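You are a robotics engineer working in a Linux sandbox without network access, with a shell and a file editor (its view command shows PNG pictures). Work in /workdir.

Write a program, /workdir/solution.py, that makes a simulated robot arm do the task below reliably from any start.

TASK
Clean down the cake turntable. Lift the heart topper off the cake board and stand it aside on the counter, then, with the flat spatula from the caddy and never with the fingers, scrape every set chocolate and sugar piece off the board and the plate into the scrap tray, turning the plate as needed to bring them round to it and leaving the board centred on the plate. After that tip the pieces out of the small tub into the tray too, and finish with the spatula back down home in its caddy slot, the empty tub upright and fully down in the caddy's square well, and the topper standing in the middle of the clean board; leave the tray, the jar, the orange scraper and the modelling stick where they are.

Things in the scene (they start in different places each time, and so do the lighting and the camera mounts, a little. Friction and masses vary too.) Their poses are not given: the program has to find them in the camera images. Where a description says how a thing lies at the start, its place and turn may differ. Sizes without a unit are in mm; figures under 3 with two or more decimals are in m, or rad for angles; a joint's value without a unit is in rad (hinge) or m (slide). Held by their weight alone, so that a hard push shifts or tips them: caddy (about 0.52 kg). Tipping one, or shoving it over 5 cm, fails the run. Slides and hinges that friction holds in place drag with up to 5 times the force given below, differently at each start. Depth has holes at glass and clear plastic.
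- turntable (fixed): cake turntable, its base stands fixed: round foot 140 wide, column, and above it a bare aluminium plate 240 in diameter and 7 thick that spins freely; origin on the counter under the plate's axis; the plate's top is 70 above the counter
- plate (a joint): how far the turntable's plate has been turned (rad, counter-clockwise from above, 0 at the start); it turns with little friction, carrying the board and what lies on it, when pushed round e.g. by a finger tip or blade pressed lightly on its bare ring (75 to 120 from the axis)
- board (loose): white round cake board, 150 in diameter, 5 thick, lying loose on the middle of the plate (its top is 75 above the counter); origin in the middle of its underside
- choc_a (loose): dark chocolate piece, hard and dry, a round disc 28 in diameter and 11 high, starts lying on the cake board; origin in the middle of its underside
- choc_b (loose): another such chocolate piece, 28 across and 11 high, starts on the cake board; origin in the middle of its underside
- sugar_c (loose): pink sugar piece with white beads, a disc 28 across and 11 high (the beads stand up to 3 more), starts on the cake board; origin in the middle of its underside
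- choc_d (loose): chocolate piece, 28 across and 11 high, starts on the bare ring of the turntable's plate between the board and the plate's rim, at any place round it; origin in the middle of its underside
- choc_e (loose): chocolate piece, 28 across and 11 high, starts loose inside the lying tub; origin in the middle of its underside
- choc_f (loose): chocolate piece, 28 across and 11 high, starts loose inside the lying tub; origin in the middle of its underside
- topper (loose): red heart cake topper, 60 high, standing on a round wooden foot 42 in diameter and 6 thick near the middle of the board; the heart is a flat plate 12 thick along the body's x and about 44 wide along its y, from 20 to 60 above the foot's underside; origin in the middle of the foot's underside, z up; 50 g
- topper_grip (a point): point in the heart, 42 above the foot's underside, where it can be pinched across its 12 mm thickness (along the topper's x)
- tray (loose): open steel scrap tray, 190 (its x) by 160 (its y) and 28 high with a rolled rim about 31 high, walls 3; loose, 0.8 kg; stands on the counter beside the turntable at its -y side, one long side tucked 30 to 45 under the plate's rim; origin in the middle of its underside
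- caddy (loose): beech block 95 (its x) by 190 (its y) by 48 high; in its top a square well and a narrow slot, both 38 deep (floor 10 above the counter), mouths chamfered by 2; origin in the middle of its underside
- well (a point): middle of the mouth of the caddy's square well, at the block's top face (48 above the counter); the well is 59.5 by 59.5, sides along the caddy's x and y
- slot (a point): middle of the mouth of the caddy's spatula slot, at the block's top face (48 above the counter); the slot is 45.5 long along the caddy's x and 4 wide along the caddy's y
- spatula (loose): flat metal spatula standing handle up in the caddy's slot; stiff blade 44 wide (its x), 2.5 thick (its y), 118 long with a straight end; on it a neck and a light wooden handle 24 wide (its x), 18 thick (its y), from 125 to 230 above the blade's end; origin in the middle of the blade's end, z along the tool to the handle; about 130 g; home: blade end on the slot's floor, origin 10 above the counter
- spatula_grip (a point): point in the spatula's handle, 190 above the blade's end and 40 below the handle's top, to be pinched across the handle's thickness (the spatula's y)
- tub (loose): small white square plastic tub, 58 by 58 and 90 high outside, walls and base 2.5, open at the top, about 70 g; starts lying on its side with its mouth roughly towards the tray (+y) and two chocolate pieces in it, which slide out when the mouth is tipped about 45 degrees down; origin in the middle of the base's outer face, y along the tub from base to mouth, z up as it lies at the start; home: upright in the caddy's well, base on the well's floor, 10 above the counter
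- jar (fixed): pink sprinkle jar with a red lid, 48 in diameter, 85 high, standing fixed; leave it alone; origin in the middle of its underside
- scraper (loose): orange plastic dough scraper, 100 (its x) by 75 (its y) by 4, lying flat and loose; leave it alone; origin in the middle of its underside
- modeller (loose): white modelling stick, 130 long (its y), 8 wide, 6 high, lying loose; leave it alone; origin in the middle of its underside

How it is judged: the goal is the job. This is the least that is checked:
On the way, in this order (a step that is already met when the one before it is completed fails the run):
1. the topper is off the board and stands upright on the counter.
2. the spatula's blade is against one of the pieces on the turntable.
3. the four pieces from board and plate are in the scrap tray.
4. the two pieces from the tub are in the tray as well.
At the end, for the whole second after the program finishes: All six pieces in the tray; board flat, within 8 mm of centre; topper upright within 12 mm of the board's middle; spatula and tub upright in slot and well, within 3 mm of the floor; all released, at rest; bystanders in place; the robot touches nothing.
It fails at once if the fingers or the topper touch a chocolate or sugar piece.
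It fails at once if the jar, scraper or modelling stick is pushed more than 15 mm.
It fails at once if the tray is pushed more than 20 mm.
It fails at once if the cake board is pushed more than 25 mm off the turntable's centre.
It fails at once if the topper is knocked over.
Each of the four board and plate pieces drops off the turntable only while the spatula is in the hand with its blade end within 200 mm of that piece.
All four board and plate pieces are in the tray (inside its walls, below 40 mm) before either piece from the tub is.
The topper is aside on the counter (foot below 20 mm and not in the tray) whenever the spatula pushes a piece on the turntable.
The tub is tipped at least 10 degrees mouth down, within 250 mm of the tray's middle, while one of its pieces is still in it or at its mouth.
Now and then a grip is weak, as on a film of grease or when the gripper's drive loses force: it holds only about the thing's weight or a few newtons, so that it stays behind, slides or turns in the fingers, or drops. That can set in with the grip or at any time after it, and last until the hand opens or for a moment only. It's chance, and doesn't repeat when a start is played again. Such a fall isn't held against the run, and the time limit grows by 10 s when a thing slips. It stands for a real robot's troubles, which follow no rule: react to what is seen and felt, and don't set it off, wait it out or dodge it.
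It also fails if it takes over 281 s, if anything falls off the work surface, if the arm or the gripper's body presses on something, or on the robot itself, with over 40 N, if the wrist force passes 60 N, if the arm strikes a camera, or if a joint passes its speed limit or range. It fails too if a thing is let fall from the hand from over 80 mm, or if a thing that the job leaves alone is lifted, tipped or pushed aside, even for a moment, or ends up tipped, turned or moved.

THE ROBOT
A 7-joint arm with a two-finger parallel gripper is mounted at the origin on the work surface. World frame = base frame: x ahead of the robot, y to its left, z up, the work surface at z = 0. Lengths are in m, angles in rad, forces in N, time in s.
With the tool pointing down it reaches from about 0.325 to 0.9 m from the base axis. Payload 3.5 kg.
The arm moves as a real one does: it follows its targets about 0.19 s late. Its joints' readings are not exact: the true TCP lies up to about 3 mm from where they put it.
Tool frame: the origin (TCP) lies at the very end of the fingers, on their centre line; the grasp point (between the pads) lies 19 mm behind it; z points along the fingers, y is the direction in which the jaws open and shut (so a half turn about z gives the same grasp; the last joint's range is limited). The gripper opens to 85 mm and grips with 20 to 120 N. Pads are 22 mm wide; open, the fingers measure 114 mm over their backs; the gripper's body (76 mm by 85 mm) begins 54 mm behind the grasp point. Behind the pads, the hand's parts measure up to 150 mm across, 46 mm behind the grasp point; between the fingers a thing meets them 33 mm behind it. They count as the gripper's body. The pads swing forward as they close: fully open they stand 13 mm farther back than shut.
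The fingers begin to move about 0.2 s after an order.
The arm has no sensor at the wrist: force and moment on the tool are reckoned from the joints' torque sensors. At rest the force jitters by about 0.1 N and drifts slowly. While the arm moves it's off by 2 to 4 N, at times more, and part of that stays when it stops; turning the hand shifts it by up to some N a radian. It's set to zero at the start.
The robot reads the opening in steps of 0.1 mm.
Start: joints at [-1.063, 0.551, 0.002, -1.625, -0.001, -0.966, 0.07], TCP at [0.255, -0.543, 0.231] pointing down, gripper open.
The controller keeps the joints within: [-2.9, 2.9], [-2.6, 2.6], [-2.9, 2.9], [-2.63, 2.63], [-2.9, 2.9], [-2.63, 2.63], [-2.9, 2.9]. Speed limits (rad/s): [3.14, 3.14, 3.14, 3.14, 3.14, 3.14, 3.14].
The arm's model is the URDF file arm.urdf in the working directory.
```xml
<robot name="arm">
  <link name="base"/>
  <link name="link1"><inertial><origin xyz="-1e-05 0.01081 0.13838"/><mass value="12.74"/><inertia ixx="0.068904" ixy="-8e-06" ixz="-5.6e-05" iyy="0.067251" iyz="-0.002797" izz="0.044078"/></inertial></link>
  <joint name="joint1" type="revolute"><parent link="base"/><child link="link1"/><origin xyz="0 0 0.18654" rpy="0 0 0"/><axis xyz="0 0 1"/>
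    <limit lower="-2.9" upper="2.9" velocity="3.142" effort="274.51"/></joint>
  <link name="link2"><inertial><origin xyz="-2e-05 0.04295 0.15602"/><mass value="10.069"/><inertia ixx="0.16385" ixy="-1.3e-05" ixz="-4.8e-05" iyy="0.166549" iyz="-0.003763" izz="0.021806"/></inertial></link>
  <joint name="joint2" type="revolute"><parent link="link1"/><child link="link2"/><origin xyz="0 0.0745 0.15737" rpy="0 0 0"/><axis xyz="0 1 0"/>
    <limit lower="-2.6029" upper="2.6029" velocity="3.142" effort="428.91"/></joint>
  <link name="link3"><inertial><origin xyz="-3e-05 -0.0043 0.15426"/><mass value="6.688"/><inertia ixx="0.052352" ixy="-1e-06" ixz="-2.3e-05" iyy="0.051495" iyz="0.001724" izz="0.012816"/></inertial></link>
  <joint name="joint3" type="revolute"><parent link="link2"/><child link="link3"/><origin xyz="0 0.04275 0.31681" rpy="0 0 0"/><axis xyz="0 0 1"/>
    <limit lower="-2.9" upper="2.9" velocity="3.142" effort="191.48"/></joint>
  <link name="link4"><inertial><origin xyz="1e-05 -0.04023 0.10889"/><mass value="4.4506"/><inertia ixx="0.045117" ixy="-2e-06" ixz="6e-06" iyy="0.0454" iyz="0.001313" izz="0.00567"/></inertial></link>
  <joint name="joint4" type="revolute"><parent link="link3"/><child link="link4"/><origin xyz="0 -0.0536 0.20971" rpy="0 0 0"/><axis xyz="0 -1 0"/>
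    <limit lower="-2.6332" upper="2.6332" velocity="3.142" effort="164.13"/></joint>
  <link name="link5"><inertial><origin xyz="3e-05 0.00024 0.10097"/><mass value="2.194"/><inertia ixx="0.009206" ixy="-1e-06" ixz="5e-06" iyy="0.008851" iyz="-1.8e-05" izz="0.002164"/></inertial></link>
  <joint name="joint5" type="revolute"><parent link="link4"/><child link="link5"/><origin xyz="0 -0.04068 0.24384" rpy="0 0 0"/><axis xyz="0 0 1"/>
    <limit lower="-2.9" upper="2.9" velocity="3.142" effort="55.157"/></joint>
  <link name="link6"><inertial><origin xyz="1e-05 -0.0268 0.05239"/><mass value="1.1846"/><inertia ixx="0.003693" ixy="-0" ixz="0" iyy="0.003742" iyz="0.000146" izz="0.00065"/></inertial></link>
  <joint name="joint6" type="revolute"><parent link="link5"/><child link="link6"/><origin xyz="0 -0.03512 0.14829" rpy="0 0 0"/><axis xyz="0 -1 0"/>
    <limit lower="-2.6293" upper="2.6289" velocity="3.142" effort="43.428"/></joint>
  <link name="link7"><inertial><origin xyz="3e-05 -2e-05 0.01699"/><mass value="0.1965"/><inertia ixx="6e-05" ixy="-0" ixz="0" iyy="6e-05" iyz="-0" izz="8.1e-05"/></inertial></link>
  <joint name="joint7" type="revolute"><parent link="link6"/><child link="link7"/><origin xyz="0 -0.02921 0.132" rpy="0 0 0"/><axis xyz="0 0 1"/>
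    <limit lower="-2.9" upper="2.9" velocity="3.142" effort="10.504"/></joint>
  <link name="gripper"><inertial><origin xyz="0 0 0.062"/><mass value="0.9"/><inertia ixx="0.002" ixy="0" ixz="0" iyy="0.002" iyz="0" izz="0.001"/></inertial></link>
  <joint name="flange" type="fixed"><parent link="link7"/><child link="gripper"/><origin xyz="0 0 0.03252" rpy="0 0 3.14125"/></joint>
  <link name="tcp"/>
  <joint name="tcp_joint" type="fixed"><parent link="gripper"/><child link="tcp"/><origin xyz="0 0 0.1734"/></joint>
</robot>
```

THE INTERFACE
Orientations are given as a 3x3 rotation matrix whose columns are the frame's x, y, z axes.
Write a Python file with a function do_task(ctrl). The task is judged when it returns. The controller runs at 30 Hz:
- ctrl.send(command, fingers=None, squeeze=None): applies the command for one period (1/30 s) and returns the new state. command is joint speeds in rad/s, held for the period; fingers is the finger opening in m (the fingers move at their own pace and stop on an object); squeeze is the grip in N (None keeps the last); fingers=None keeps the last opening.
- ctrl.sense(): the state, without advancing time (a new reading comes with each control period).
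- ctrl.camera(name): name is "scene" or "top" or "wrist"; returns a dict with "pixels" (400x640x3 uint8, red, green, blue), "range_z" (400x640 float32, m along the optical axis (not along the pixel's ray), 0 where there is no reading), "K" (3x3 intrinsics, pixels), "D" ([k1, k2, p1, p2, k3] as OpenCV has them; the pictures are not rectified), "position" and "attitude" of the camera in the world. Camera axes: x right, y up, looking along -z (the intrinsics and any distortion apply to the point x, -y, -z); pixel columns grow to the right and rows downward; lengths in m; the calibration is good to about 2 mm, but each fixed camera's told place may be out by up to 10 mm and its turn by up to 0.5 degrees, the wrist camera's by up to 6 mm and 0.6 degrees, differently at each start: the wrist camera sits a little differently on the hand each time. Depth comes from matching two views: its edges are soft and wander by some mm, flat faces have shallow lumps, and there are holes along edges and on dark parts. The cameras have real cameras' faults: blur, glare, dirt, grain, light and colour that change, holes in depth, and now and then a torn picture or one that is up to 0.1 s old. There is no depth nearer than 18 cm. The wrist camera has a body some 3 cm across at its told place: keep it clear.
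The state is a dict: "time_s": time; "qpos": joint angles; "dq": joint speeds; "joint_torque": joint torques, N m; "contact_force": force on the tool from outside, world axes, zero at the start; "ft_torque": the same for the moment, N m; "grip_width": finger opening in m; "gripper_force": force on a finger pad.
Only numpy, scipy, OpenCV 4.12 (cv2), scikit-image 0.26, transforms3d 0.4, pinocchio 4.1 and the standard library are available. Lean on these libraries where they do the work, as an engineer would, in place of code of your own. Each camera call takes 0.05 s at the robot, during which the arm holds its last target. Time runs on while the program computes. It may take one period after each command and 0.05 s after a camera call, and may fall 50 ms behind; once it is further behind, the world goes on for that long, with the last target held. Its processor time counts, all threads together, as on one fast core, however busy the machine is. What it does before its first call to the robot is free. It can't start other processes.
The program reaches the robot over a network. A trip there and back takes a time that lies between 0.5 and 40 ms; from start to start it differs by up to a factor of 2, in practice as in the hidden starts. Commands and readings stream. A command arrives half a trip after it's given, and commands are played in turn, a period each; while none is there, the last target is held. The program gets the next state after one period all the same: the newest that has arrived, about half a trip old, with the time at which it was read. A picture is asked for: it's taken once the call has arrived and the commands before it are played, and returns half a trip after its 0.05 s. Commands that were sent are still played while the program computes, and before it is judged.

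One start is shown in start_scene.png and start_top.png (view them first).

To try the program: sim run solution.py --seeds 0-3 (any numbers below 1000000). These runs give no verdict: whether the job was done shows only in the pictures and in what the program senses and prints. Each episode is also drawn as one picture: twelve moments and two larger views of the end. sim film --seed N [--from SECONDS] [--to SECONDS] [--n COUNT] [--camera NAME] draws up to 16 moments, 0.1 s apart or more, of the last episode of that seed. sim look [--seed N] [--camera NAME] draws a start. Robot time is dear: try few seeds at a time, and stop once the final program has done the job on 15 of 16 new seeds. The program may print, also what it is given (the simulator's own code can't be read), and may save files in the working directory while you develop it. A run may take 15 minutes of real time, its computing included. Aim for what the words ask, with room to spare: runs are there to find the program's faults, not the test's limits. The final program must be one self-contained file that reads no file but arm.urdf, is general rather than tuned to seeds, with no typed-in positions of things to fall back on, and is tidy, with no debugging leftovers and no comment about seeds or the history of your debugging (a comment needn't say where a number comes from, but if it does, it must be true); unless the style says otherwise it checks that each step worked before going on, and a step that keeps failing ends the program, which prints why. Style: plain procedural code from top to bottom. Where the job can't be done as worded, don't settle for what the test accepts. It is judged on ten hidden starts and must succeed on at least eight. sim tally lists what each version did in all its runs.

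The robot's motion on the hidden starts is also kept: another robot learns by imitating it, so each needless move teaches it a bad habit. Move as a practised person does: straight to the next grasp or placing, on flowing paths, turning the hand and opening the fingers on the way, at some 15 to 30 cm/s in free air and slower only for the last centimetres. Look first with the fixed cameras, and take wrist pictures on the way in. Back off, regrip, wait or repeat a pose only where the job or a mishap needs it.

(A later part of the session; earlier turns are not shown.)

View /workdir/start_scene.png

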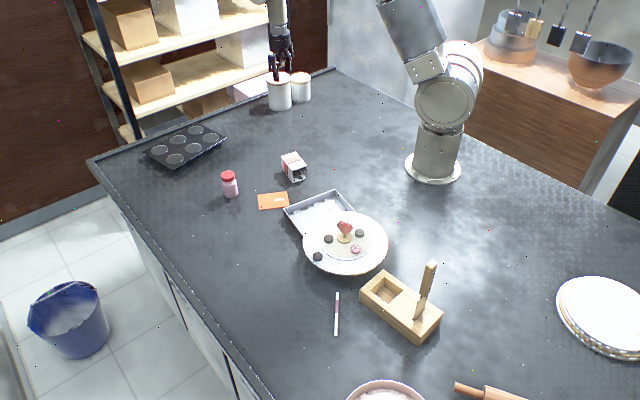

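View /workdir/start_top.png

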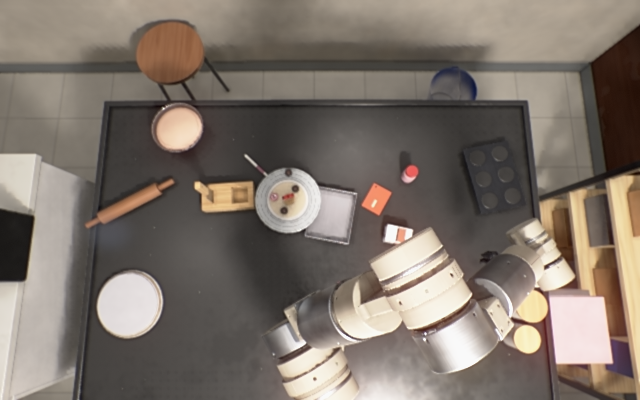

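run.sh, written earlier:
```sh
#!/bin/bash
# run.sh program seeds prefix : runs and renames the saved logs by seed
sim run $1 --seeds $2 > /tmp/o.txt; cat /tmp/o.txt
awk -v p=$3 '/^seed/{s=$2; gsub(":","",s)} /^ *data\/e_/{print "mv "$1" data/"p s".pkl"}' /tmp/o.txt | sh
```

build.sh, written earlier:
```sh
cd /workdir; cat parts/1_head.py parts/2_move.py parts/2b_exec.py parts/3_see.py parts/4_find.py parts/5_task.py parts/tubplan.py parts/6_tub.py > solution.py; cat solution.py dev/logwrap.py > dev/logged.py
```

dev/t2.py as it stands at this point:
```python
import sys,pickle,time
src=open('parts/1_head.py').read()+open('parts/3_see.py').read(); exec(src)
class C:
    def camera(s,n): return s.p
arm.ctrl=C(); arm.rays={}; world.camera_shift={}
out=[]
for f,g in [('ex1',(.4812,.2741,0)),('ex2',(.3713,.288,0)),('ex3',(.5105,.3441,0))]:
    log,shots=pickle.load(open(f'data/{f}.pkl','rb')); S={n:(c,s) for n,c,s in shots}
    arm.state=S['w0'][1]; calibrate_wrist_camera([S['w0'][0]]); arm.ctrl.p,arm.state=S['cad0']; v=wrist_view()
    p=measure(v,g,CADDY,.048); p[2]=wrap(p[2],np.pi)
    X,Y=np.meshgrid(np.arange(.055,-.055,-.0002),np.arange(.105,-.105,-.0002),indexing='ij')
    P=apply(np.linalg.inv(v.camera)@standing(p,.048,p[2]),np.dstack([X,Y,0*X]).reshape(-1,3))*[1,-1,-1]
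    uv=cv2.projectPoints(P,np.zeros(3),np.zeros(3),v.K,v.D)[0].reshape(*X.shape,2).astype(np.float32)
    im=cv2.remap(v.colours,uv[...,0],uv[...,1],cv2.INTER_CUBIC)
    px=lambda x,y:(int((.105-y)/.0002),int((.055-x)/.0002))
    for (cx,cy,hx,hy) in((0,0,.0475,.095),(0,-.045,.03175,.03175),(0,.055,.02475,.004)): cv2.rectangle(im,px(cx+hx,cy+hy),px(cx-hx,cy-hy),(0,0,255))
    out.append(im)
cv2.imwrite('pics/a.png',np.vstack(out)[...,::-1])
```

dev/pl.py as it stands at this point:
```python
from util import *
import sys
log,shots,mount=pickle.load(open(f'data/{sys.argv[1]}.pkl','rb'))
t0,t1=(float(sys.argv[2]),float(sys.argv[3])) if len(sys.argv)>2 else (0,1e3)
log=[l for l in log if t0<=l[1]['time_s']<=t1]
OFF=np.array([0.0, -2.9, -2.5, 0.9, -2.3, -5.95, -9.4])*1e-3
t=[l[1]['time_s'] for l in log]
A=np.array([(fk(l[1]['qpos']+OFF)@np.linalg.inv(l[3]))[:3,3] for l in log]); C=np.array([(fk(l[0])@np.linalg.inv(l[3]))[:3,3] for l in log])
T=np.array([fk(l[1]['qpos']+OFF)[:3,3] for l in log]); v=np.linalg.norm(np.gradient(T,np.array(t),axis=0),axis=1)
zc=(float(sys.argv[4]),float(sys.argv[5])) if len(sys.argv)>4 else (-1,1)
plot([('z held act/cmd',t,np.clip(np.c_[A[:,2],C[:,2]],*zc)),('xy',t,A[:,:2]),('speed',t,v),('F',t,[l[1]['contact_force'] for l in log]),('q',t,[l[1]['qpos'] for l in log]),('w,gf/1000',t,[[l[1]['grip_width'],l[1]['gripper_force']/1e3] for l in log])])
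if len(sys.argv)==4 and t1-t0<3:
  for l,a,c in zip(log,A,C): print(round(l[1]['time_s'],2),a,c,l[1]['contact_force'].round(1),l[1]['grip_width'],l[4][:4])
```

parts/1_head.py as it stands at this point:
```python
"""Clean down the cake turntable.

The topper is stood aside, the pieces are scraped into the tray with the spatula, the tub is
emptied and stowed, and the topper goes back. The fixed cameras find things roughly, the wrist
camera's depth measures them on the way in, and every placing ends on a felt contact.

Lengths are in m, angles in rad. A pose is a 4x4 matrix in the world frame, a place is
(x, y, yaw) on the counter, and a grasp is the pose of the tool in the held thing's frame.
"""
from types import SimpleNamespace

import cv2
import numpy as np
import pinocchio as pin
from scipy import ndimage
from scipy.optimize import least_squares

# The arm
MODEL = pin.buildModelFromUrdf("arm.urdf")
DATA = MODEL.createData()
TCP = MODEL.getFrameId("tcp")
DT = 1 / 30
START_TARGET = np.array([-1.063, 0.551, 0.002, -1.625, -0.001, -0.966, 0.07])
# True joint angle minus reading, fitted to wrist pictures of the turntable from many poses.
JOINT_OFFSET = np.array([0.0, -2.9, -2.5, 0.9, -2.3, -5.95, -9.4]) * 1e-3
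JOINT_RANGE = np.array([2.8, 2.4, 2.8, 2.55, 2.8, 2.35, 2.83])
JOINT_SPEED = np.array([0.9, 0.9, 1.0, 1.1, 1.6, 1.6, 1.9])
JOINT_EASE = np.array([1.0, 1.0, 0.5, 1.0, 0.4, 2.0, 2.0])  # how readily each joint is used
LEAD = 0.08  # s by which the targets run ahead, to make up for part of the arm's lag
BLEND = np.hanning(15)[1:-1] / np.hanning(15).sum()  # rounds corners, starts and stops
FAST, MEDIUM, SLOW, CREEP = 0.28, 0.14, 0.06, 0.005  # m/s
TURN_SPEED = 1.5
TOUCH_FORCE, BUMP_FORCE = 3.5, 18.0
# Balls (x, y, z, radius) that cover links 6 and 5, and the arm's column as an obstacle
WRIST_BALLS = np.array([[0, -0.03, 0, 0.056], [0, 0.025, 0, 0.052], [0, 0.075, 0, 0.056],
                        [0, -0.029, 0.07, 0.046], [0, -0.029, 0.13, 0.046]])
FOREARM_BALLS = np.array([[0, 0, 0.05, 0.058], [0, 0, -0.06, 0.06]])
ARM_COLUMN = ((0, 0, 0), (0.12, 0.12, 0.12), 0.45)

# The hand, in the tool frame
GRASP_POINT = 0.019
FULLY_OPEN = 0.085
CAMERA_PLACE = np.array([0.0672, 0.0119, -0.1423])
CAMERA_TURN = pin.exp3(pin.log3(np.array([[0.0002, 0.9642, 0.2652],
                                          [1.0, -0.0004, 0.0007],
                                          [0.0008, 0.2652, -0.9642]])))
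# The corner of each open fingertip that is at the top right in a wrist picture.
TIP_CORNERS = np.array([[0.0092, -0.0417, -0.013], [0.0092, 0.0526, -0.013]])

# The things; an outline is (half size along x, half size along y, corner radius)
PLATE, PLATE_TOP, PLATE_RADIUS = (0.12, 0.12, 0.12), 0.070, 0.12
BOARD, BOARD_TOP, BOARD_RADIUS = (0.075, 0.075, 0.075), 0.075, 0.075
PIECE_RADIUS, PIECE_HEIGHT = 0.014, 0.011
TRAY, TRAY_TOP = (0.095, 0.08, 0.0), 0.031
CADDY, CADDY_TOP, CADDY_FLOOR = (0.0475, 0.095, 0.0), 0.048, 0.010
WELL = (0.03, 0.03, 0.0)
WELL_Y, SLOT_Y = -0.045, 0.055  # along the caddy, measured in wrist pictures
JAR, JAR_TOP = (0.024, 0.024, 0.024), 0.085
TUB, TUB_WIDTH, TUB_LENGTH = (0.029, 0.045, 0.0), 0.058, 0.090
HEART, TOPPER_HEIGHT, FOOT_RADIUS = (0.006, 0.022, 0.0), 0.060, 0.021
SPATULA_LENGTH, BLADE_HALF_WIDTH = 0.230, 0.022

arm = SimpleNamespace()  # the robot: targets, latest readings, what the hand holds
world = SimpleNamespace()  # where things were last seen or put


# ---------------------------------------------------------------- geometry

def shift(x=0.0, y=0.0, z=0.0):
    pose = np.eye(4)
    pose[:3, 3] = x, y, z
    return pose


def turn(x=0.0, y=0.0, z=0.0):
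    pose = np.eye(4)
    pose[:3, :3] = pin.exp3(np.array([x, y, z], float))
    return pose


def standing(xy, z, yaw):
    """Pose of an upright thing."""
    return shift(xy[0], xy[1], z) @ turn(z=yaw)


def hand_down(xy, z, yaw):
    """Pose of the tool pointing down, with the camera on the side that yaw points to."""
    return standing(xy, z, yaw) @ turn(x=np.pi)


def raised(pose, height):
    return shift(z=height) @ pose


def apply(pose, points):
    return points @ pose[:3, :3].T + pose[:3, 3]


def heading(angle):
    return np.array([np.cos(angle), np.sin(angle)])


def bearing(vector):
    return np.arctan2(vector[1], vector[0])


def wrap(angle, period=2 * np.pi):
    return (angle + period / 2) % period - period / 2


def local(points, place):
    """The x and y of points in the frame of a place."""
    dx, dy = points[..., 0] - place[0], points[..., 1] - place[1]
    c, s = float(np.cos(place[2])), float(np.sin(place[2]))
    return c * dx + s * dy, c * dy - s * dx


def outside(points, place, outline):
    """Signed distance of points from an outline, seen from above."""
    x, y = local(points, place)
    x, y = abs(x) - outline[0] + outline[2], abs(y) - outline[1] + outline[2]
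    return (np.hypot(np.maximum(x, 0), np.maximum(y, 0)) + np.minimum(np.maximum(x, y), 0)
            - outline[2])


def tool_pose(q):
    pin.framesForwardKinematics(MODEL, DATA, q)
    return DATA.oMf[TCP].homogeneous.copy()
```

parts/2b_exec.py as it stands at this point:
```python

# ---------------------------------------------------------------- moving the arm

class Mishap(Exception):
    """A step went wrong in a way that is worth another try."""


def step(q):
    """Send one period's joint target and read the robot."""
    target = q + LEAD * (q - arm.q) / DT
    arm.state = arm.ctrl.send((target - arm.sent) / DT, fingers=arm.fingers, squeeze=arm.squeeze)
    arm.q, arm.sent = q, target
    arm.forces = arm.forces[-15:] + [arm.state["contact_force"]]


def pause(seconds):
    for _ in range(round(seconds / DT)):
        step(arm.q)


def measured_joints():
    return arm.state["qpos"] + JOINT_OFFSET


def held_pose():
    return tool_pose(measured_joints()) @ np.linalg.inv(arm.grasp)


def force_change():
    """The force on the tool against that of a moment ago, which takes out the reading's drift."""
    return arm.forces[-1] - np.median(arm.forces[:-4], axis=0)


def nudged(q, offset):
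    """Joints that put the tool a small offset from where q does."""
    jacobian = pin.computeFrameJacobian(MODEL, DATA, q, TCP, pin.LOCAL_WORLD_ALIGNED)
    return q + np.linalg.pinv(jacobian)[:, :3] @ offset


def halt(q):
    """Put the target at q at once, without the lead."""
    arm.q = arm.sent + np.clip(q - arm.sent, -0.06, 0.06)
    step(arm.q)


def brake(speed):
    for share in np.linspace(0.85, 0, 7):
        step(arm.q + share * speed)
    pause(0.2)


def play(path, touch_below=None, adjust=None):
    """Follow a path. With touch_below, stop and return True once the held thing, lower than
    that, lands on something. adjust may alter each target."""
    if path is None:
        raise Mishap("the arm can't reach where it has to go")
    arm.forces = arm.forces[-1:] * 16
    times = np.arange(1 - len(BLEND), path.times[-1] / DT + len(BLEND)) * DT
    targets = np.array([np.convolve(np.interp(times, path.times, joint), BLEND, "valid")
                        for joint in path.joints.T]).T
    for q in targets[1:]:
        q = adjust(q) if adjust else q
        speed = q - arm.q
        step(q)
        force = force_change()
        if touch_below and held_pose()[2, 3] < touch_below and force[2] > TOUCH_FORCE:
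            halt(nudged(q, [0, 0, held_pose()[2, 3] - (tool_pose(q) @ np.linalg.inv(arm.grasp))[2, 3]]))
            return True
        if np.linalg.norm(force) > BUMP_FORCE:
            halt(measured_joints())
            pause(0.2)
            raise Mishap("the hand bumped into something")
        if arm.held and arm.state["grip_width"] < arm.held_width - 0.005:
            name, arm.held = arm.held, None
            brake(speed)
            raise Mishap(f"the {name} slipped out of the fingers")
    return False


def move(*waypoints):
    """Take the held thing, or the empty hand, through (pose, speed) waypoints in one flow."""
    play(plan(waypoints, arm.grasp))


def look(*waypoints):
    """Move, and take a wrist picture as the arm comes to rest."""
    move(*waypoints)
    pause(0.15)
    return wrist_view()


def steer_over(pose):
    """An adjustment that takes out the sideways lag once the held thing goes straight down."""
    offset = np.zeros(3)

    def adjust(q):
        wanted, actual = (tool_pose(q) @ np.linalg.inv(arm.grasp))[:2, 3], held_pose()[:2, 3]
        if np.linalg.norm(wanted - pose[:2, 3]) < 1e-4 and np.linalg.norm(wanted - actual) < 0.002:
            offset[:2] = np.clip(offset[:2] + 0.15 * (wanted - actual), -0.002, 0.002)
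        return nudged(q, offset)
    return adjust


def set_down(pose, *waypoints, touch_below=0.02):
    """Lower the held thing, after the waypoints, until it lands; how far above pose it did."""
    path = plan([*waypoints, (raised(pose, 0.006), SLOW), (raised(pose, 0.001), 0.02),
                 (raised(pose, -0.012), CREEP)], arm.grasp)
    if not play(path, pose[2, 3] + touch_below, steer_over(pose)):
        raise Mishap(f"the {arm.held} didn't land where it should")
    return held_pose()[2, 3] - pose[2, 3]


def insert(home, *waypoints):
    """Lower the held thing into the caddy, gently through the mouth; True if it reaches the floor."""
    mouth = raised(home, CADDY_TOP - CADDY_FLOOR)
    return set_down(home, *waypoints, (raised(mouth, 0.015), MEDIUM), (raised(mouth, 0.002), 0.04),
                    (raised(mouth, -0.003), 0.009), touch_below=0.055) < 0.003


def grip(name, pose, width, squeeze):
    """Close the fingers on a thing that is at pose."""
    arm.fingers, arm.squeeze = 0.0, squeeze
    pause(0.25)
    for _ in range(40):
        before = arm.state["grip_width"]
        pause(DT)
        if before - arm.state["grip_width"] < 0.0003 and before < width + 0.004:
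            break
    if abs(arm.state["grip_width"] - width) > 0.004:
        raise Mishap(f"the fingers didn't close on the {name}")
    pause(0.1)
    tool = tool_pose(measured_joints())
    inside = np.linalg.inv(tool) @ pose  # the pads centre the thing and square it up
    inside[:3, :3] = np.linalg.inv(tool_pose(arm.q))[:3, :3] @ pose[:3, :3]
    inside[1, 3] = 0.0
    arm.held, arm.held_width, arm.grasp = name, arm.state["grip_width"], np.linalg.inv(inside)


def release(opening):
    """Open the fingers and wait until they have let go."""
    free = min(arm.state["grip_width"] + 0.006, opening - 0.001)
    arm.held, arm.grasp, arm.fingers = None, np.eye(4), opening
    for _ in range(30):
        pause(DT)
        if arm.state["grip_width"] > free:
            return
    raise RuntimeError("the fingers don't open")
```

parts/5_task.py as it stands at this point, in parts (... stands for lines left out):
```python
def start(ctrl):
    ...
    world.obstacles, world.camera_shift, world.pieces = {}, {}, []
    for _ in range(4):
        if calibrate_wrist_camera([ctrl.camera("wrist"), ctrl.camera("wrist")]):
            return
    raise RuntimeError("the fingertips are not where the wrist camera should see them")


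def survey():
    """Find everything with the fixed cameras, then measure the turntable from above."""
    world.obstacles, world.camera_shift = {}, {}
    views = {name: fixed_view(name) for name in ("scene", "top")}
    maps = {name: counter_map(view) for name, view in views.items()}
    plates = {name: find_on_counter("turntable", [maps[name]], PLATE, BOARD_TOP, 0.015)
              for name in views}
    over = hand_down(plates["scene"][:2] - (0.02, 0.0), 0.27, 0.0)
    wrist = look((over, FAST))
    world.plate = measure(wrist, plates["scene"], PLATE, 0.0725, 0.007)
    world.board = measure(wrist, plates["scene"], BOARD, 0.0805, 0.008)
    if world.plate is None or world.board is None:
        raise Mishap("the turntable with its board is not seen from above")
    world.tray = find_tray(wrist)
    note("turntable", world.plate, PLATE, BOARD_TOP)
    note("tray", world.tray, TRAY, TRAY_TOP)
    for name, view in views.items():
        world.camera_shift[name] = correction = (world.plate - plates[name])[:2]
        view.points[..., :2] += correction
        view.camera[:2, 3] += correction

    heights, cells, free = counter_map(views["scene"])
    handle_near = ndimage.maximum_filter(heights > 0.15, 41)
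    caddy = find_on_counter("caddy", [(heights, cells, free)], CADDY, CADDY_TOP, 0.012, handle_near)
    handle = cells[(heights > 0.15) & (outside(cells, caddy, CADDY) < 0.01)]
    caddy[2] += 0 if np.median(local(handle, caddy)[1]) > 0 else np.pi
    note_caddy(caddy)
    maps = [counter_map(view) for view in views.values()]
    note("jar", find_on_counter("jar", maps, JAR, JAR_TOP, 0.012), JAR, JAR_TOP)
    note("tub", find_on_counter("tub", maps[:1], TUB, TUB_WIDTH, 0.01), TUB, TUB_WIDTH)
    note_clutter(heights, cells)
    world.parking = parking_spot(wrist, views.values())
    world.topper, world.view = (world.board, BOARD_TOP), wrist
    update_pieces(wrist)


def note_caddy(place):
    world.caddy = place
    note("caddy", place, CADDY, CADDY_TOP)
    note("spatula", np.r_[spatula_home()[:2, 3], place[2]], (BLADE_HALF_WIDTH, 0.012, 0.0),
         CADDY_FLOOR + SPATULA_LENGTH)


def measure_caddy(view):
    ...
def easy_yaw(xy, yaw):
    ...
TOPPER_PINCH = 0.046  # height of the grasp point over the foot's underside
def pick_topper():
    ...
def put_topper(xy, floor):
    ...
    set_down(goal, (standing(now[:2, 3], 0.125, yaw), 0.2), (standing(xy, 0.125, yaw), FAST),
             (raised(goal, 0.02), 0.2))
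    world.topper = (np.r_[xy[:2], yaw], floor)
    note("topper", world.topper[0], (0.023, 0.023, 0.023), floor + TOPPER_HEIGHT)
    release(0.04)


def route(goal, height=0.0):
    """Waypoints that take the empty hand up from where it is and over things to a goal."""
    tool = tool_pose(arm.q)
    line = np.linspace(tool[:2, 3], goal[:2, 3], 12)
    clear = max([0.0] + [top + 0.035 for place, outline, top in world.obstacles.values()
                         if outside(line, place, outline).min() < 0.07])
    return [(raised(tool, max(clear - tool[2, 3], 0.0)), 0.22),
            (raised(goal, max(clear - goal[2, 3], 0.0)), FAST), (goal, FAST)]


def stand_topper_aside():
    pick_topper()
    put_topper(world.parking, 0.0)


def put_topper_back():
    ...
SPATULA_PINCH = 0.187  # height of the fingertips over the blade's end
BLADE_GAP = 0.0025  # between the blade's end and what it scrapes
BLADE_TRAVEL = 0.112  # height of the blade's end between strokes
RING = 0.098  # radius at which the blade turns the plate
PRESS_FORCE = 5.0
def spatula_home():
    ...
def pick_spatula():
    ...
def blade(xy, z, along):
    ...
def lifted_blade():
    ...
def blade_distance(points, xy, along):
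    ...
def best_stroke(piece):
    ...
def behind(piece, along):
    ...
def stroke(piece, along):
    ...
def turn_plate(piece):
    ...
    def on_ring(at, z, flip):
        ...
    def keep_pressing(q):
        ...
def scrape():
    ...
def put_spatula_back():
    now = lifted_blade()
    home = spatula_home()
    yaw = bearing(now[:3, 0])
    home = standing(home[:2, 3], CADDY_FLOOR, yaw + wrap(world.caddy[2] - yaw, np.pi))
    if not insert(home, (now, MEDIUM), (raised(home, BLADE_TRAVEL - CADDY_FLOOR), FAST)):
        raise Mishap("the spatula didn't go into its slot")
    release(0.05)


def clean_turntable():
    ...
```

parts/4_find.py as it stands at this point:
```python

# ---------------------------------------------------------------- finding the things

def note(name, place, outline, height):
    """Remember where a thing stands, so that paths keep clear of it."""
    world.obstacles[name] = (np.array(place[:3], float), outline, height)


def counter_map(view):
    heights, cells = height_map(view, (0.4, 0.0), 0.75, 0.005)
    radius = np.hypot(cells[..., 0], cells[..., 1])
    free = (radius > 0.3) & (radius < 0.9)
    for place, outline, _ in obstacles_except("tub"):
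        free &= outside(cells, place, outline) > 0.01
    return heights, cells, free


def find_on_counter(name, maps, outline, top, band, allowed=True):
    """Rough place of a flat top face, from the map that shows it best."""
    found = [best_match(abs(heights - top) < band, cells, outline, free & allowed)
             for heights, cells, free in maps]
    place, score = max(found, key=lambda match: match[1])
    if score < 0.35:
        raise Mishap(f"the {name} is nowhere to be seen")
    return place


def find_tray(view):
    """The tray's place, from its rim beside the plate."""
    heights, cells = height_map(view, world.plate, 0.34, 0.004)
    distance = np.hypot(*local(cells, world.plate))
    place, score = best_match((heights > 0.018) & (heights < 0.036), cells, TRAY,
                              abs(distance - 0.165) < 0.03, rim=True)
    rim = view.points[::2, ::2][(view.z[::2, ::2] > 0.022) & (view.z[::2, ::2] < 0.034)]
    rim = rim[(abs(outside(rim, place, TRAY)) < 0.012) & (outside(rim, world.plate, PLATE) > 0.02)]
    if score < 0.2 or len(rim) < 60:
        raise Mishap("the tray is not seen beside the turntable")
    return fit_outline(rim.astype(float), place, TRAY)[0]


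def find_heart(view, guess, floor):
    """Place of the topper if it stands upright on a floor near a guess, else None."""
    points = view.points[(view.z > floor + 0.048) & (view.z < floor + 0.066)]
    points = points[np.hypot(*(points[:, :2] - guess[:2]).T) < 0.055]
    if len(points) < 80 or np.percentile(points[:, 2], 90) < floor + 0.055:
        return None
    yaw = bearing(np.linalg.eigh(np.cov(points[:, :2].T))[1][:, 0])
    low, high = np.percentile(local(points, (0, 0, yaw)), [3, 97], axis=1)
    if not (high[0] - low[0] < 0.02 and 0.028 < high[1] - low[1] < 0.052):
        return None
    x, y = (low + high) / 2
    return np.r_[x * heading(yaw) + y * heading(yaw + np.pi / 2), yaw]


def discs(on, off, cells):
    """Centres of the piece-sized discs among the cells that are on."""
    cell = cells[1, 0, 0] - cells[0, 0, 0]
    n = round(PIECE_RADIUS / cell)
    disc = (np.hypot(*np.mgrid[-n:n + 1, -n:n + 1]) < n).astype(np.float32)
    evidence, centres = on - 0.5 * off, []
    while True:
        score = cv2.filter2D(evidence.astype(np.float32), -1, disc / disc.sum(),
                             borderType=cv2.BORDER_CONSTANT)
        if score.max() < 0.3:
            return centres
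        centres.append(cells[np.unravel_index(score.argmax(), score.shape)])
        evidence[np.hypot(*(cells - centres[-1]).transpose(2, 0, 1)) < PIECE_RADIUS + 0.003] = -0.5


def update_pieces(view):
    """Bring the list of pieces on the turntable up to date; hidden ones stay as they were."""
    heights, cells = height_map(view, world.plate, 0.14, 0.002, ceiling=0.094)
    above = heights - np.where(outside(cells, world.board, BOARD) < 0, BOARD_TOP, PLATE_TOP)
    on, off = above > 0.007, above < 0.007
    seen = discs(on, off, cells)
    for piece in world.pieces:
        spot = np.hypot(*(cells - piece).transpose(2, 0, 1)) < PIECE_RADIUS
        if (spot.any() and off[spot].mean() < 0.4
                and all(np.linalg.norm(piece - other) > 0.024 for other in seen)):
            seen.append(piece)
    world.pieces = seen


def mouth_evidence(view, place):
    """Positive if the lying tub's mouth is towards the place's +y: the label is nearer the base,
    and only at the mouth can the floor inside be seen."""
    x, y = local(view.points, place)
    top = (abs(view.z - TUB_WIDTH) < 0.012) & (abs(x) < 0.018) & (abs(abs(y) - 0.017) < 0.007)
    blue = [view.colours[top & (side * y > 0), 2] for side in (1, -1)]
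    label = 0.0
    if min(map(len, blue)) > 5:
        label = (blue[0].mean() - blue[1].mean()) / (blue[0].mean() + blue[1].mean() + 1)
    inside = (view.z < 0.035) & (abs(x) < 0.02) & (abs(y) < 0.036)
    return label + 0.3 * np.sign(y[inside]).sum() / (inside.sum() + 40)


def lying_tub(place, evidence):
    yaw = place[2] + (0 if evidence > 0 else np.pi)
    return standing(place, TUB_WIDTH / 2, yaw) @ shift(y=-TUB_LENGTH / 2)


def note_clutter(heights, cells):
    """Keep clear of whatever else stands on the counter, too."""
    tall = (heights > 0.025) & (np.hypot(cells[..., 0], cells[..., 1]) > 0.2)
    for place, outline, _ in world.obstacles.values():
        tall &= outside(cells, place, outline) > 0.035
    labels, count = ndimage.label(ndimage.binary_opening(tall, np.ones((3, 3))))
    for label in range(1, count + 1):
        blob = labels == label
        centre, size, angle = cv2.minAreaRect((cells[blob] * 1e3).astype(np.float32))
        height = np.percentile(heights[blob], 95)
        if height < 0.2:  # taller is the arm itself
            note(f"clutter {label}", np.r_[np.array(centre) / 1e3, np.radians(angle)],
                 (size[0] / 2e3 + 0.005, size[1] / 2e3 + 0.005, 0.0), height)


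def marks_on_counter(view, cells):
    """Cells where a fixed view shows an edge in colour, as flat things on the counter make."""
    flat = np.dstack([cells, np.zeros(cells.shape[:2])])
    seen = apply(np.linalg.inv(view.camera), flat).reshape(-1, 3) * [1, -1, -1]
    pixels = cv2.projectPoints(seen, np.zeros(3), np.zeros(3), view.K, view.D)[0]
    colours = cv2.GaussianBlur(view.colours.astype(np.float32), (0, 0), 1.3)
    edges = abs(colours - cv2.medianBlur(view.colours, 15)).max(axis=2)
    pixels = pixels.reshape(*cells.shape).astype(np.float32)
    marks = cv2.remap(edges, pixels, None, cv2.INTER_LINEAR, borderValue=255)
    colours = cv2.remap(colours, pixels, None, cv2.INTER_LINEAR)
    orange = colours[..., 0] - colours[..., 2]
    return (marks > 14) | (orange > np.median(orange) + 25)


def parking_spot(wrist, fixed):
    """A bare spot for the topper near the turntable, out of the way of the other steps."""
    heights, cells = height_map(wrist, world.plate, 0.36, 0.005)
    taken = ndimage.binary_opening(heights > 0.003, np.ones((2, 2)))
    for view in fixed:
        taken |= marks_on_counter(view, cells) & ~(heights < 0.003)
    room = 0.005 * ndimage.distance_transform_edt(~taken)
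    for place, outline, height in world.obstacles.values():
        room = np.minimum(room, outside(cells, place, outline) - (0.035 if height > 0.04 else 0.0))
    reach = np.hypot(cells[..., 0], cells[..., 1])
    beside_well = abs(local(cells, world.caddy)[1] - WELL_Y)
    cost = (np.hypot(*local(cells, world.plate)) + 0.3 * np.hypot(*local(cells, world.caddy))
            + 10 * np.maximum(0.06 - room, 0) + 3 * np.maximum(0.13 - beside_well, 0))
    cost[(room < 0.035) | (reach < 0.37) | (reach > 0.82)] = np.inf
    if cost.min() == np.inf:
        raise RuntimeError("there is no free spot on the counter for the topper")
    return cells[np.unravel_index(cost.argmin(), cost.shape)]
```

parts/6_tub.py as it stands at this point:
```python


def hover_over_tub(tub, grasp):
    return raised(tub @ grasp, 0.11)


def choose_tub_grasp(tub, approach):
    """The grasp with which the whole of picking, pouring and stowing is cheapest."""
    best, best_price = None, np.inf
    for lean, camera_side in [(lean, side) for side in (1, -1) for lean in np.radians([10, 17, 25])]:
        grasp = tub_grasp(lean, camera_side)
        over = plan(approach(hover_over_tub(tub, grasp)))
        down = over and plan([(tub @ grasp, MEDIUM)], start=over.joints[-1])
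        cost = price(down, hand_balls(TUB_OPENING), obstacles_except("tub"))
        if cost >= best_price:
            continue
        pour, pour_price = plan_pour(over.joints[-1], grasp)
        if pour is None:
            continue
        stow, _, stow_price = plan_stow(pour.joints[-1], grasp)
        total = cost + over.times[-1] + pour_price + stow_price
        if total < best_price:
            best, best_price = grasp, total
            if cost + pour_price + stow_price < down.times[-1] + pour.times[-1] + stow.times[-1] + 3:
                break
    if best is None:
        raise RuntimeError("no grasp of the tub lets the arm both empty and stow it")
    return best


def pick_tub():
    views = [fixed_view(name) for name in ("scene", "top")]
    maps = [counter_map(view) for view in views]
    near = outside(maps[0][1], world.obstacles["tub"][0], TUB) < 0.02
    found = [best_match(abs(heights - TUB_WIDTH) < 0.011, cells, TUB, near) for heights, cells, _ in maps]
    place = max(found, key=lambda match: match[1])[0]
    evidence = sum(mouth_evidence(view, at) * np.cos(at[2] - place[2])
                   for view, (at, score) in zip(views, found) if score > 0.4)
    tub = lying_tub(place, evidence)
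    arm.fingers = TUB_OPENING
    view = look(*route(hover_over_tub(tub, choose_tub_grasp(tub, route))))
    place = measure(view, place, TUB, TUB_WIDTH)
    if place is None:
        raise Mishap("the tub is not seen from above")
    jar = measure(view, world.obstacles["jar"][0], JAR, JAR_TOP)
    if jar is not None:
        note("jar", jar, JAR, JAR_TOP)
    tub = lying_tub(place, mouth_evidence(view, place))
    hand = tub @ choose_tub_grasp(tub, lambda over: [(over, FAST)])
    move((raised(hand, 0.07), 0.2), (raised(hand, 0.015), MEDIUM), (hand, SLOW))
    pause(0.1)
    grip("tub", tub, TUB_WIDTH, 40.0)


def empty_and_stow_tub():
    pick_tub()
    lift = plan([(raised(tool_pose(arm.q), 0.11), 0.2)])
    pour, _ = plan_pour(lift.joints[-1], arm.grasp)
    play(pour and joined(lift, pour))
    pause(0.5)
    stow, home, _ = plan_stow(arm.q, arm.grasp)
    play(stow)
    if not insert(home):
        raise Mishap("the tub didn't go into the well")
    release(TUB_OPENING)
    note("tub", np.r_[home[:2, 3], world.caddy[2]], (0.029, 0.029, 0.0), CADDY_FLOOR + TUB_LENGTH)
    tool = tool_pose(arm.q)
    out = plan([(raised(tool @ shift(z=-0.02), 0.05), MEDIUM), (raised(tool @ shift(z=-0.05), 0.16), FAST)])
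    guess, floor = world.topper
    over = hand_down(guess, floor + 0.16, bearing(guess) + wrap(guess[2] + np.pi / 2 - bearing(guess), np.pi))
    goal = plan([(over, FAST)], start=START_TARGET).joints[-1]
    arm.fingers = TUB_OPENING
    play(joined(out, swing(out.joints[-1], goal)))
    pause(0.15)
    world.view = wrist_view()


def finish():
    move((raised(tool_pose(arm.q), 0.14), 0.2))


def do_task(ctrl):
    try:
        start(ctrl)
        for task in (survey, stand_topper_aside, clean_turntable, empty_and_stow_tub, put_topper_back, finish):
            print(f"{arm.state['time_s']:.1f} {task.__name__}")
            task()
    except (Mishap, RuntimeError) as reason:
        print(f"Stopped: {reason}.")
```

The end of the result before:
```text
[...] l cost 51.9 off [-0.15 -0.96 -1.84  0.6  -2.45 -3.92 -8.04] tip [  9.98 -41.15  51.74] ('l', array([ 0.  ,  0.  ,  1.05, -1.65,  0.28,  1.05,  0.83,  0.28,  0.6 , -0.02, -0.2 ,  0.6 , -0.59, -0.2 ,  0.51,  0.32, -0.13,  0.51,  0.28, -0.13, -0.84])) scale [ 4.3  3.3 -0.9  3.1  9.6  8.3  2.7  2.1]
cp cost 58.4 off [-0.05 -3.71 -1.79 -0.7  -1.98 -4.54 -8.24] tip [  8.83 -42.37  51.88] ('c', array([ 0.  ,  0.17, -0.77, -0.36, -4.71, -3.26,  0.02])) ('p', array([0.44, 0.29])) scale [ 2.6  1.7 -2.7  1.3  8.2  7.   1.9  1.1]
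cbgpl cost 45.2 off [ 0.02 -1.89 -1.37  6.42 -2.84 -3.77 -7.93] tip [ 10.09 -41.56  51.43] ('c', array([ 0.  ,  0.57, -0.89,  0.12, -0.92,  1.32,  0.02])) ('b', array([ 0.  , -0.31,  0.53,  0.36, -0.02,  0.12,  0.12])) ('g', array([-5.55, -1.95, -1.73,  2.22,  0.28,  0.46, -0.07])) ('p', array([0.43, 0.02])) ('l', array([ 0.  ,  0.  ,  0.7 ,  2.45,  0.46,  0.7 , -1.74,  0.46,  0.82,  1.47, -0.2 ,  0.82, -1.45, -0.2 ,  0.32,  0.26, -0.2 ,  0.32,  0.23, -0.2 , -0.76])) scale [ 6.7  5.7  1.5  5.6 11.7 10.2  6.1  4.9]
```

```bash
cd /workdir; python3 - <<'E'
s=open('parts/1_head.py').read()
s=s.replace("[0.0, -2.9, -2.5, 0.9, -2.3, -5.95, -9.4]","[0.0, -3.1, -2.2, -0.75, -2.3, -4.4, -8.25]").replace("of the turntable from many poses","of the turntable and caddy in many poses")
s=s.replace("[[0.0092, -0.0417, -0.013], [0.0092, 0.0526, -0.013]]","[[0.00926, -0.0418, -0.013], [0.00926, 0.0522, -0.013]]")
open('parts/1_head.py','w').write(s)
s=open('parts/2b_exec.py').read()
a=s.index("def insert"); b=s.index("def grip")
s=s[:a]+'''def work_in():
    """Press the held thing down lightly, yielding sideways; True if it goes 3 mm further in."""
    free, height = np.median(arm.forces[:-6], axis=0), held_pose()[2, 3]
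    first, offset = arm.q, np.zeros(3)
    for _ in range(45):
        force = arm.forces[-1] - free
        offset[:2] = np.clip(offset[:2] + 2e-5 * force[:2], -0.004, 0.004)
        offset[2] += np.clip(1.5e-5 * (force[2] - 9), -1.5e-4, 3e-4)
        step(nudged(first, offset))
        if held_pose()[2, 3] < height - 0.003:
            return True
    return False


def insert(home, sideways, *waypoints):
    """Lower the held thing into the caddy, gently through the mouth and feeling for it at the
    given sideways offsets if need be; True if it reaches the floor."""
    depth = CADDY_TOP - CADDY_FLOOR
    waypoints = [*waypoints, (raised(home, depth + 0.015), MEDIUM)]
    for x, y in [(0, 0), *sideways]:
        aim = shift(*(turn(z=world.caddy[2])[:2, :2] @ (x, y))) @ home
        short = set_down(aim, *waypoints, (raised(aim, depth + 0.002), 0.04),
                         (raised(aim, depth - 0.003), 0.009), touch_below=depth + 0.02)
        while short > 0.002 and work_in():
            now = commanded_pose()
            aim = raised(now, home[2, 3] - now[2, 3])
            short = set_down(aim, touch_below=depth + 0.02)
        if short < 0.0035:
            return True
        now = commanded_pose()
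        waypoints = [(raised(now, home[2, 3] + depth + 0.006 - now[2, 3]), SLOW)]
        move(*waypoints)
        if short > depth + 0.004:
            break
    return False


'''+s[b:]
s=s.replace('''def force_change():''','''def commanded_pose():
    return tool_pose(arm.q) @ np.linalg.inv(arm.grasp)


def force_change():''')
s=s.replace('''    path = plan([*waypoints, (raised(pose, 0.006), SLOW), (raised(pose, 0.001), 0.02),
                 (raised(pose, -0.012), CREEP)], arm.grasp)
''','''    height = (waypoints[-1][0] if waypoints else commanded_pose())[2, 3] - pose[2, 3]
    landing = [(raised(pose, above), speed)
               for above, speed in ((0.006, SLOW), (0.001, 0.02), (-0.012, CREEP)) if above < height]
    path = plan([*waypoints, *landing], arm.grasp)
''')
s=s.replace('''def look(''','''def route(goal):
    """Waypoints that take the empty hand to a goal, rising no more than it must to pass things."""
    tool, balls, obstacles = tool_pose(arm.q), hand_balls(arm.fingers), obstacles_except()
    for rise, over in ((0, 0), (0.04, 0), (0.07, 0), (0.1, 0), (0.1, 0.06), (0.16, 0.06),
                       (0.16, 0.13), (0.25, 0.13), (0.25, 0.2)):
        waypoints = [(raised(tool, rise), 0.22), (raised(goal, over), FAST), (goal, FAST)]
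        up = plan(waypoints[:1])
        across = up and plan(waypoints[1:2], start=up.joints[-1])
        if across and clearance(across, balls, obstacles) > 0.02:
            break
    return waypoints


def look(''')
open('parts/2b_exec.py','w').write(s)

s=open('parts/5_task.py').read()
a=s.index("def route("); b=s.index("def stand_topper_aside"); s=s[:a]+s[b:]
s=s.replace("if not insert(home, (now","if not insert(home, [(0, 0.003), (0, -0.003), (0.003, 0), (-0.003, 0)], (now").replace("4e-6 *","1e-5 *")
a=s.index("def survey"); b=s.index("def note_caddy")
s=s[:a]+'''def look_from_afar():
    """Find things roughly with the fixed cameras; return what parking the topper needs of them."""
    world.obstacles, world.camera_shift = {}, {}
    scene, top = fixed_view("scene"), fixed_view("top")
    plate = find_on_counter("turntable", [counter_map(scene)], PLATE, BOARD_TOP, 0.015)
    apart = (plate - find_on_counter("turntable", [counter_map(top)], PLATE, BOARD_TOP, 0.015))[:2]
    world.plate, world.camera_shift = plate, {"scene": np.zeros(2), "top": apart}
    top.points[..., :2] += apart
    top.camera[:2, 3] += apart
    note("turntable", plate, PLATE, BOARD_TOP)
    heights, cells, free = counter_map(scene)
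    handle_near = ndimage.maximum_filter(heights > 0.15, 41)
    caddy = find_on_counter("caddy", [(heights, cells, free)], CADDY, CADDY_TOP, 0.012, handle_near)
    handle = cells[(heights > 0.15) & (outside(cells, caddy, CADDY) < 0.01)]
    caddy[2] += 0 if np.median(local(handle, caddy)[1]) > 0 else np.pi
    note_caddy(caddy)
    maps = [counter_map(scene), counter_map(top)]
    note("tub", find_on_counter("tub", maps, TUB, TUB_WIDTH, 0.01), TUB, TUB_WIDTH)
    note("jar", find_on_counter("jar", maps, JAR, JAR_TOP, 0.012), JAR, JAR_TOP)
    cells_round_plate = height_map(scene, plate, PARKING_REACH, 0.005)[1]
    marks = marks_on_counter(scene, cells_round_plate) | marks_on_counter(top, cells_round_plate)
    return heights, cells, marks


def survey():
    """Find everything from afar, then measure the turntable and tray from above the topper."""
    heights, cells, marks = look_from_afar()
    view = look((hand_down(world.plate[:2] - (0.02, 0.0), 0.27, 0.0), FAST))
    plate = measure(view, world.plate, PLATE, 0.0725, 0.007)
    world.board = measure(view, world.plate, BOARD, 0.0805, 0.008)
    if plate is None or world.board is None:
        raise Mishap("the turntable with its board is not seen from above")
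    correction, world.plate = (plate - world.plate)[:2], plate
    for offset in [*world.camera_shift.values(), world.caddy, *(shape[0] for shape in obstacles_except())]:
        offset[:2] += correction
    world.tray = find_tray(view)
    note("tray", world.tray, TRAY, TRAY_TOP)
    note_clutter(heights, cells + correction)
    world.parking = parking_spot(view, marks)
    world.topper, world.view = (world.board, BOARD_TOP), view
    update_pieces(view)


'''+s[b:]
open('parts/5_task.py','w').write(s)
s=open('parts/4_find.py').read()
s=s.replace("def parking_spot(wrist, fixed):","PARKING_REACH = 0.36\n\n\ndef parking_spot(view, marks):").replace("height_map(wrist, world.plate, 0.36, 0.005)","height_map(view, world.plate, PARKING_REACH, 0.005)")
s=s.replace('''    for view in fixed:
        taken |= marks_on_counter(view, cells) & ~(heights < 0.003)
''','''    taken |= marks & ~(heights < 0.003)
''').replace('obstacles_except("tub"):\n        free','obstacles_except():\n        free')
open('parts/4_find.py','w').write(s)
s=open('parts/6_tub.py').read()
s=s.replace("if not insert(home):","if not insert(home, [0.004 * heading(k * np.pi / 4) for k in (0, 4, 2, 6, 1, 3, 5, 7)]):")
open('parts/6_tub.py','w').write(s)
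E
sed -i 's/-2.9, -2.5, 0.9, -2.3, -5.95, -9.4/-3.1, -2.2, -0.75, -2.3, -4.4, -8.25/' dev/pl.py
sh dev/build.sh; time dev/run.sh dev/logged.py 0-3 r | grep -v False
```

```text
seed 0: ran (48.14 s, 1.2 s of it while the program computed)
  peaks (forces smoothed over 0.04 s; joint_speed as a share of its limit): {'wrist_N': 22.57, 'joint_speed': 0.47}
  printed:
    0.0 survey
    3.4 stand_topper_aside
    8.7 clean_turntable
    14.9 True [(99, -144), (41, -180), (44, 98), (53, -102)]
    blade lift -0.000322908798370769 angle 2.3670892461540514
    21.3 True [(44, -172), (112, -36), (41, -93), (41, -44)]
    blade lift -0.0003501386217581448 angle 0.4838729087695025
    24.9 True [(45, -144), (53, 14), (113, -8), (42, -63)]
    26.9 True [(53, 14), (44, -145), (42, -63)]
    29.8 True [(42, -63), (44, -145)]
    33.3 True [(44, -145)]
    36.5 True []
    41.2 empty_and_stow_tub
    Stopped: the hand bumped into something.
    data/e_1799221591676406.pkl
seed 1: ran (81.66 s, 0.82 s of it while the program computed)
  peaks (forces smoothed over 0.04 s; joint_speed as a share of its limit): {'wrist_N': 16.16, 'joint_speed': 0.51}
  printed:
    0.0 survey
    3.2 stand_topper_aside
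    8.4 clean_turntable
    14.6 True [(51, 64), (48, -63), (101, -70), (49, -173)]
    blade lift 3.0605775010850156e-05 angle 1.0662364872079668
    19.0 True [(50, -166), (52, 72)]
    20.1 True [(46, -56), (50, 71), (100, -62), (50, -166)]
    blade lift -9.784006088014996e-05 angle 0.9324331107412694
    24.5 True [(100, -13), (50, 121), (50, -119), (48, -7)]
    26.7 True [(51, 123), (48, -7), (50, -119)]
    29.8 True [(50, 121), (49, -117)]
    33.7 True [(50, 121)]
    36.9 True []
    41.7 empty_and_stow_tub
    Stopped: the tub didn't go into the well.
    data/e_1799221613826864.pkl
seed 2: ran (74.64 s, 0.85 s of it while the program computed)
  peaks (forces smoothed over 0.04 s; joint_speed as a share of its limit): {'wrist_N': 15.65, 'joint_speed': 0.57}
  printed:
    0.0 survey
    3.4 stand_topper_aside
    8.5 clean_turntable
    14.7 True [(51, -82), (47, -175), (101, 69), (50, 101)]
    blade lift -5.456770891087981e-06 angle -1.0476296925806796
    19.0 True [(50, 41), (100, 9), (51, -143), (47, 126)]
    21.2 True [(50, 41), (45, 125), (51, -143)]
    24.4 True [(45, 125), (51, -141)]
    28.4 True [(51, -143)]
    31.8 True []
    36.5 empty_and_stow_tub
    Stopped: the tub didn't go into the well.
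    data/e_1799221611073051.pkl
seed 3: ran (15.02 s, 0.52 s of it while the program computed)
  peaks (forces smoothed over 0.04 s; joint_speed as a share of its limit): {'wrist_N': 19.21, 'joint_speed': 0.44}
  printed:
    0.0 survey
    3.4 stand_topper_aside
    8.7 clean_turntable
    Stopped: the spatula slipped out of the fingers.
    data/e_1799221575394582.pkl
seed 0 drawn, picture: /workdir/pics/film_30_0.png
seed 1 drawn, picture: /workdir/pics/film_30_1.png
seed 2 drawn, picture: /workdir/pics/film_30_2.png
seed 3 drawn, picture: /workdir/pics/film_30_3.png
4 run

real	1m2.674s
user	0m0.032s
sys	0m0.026s
```

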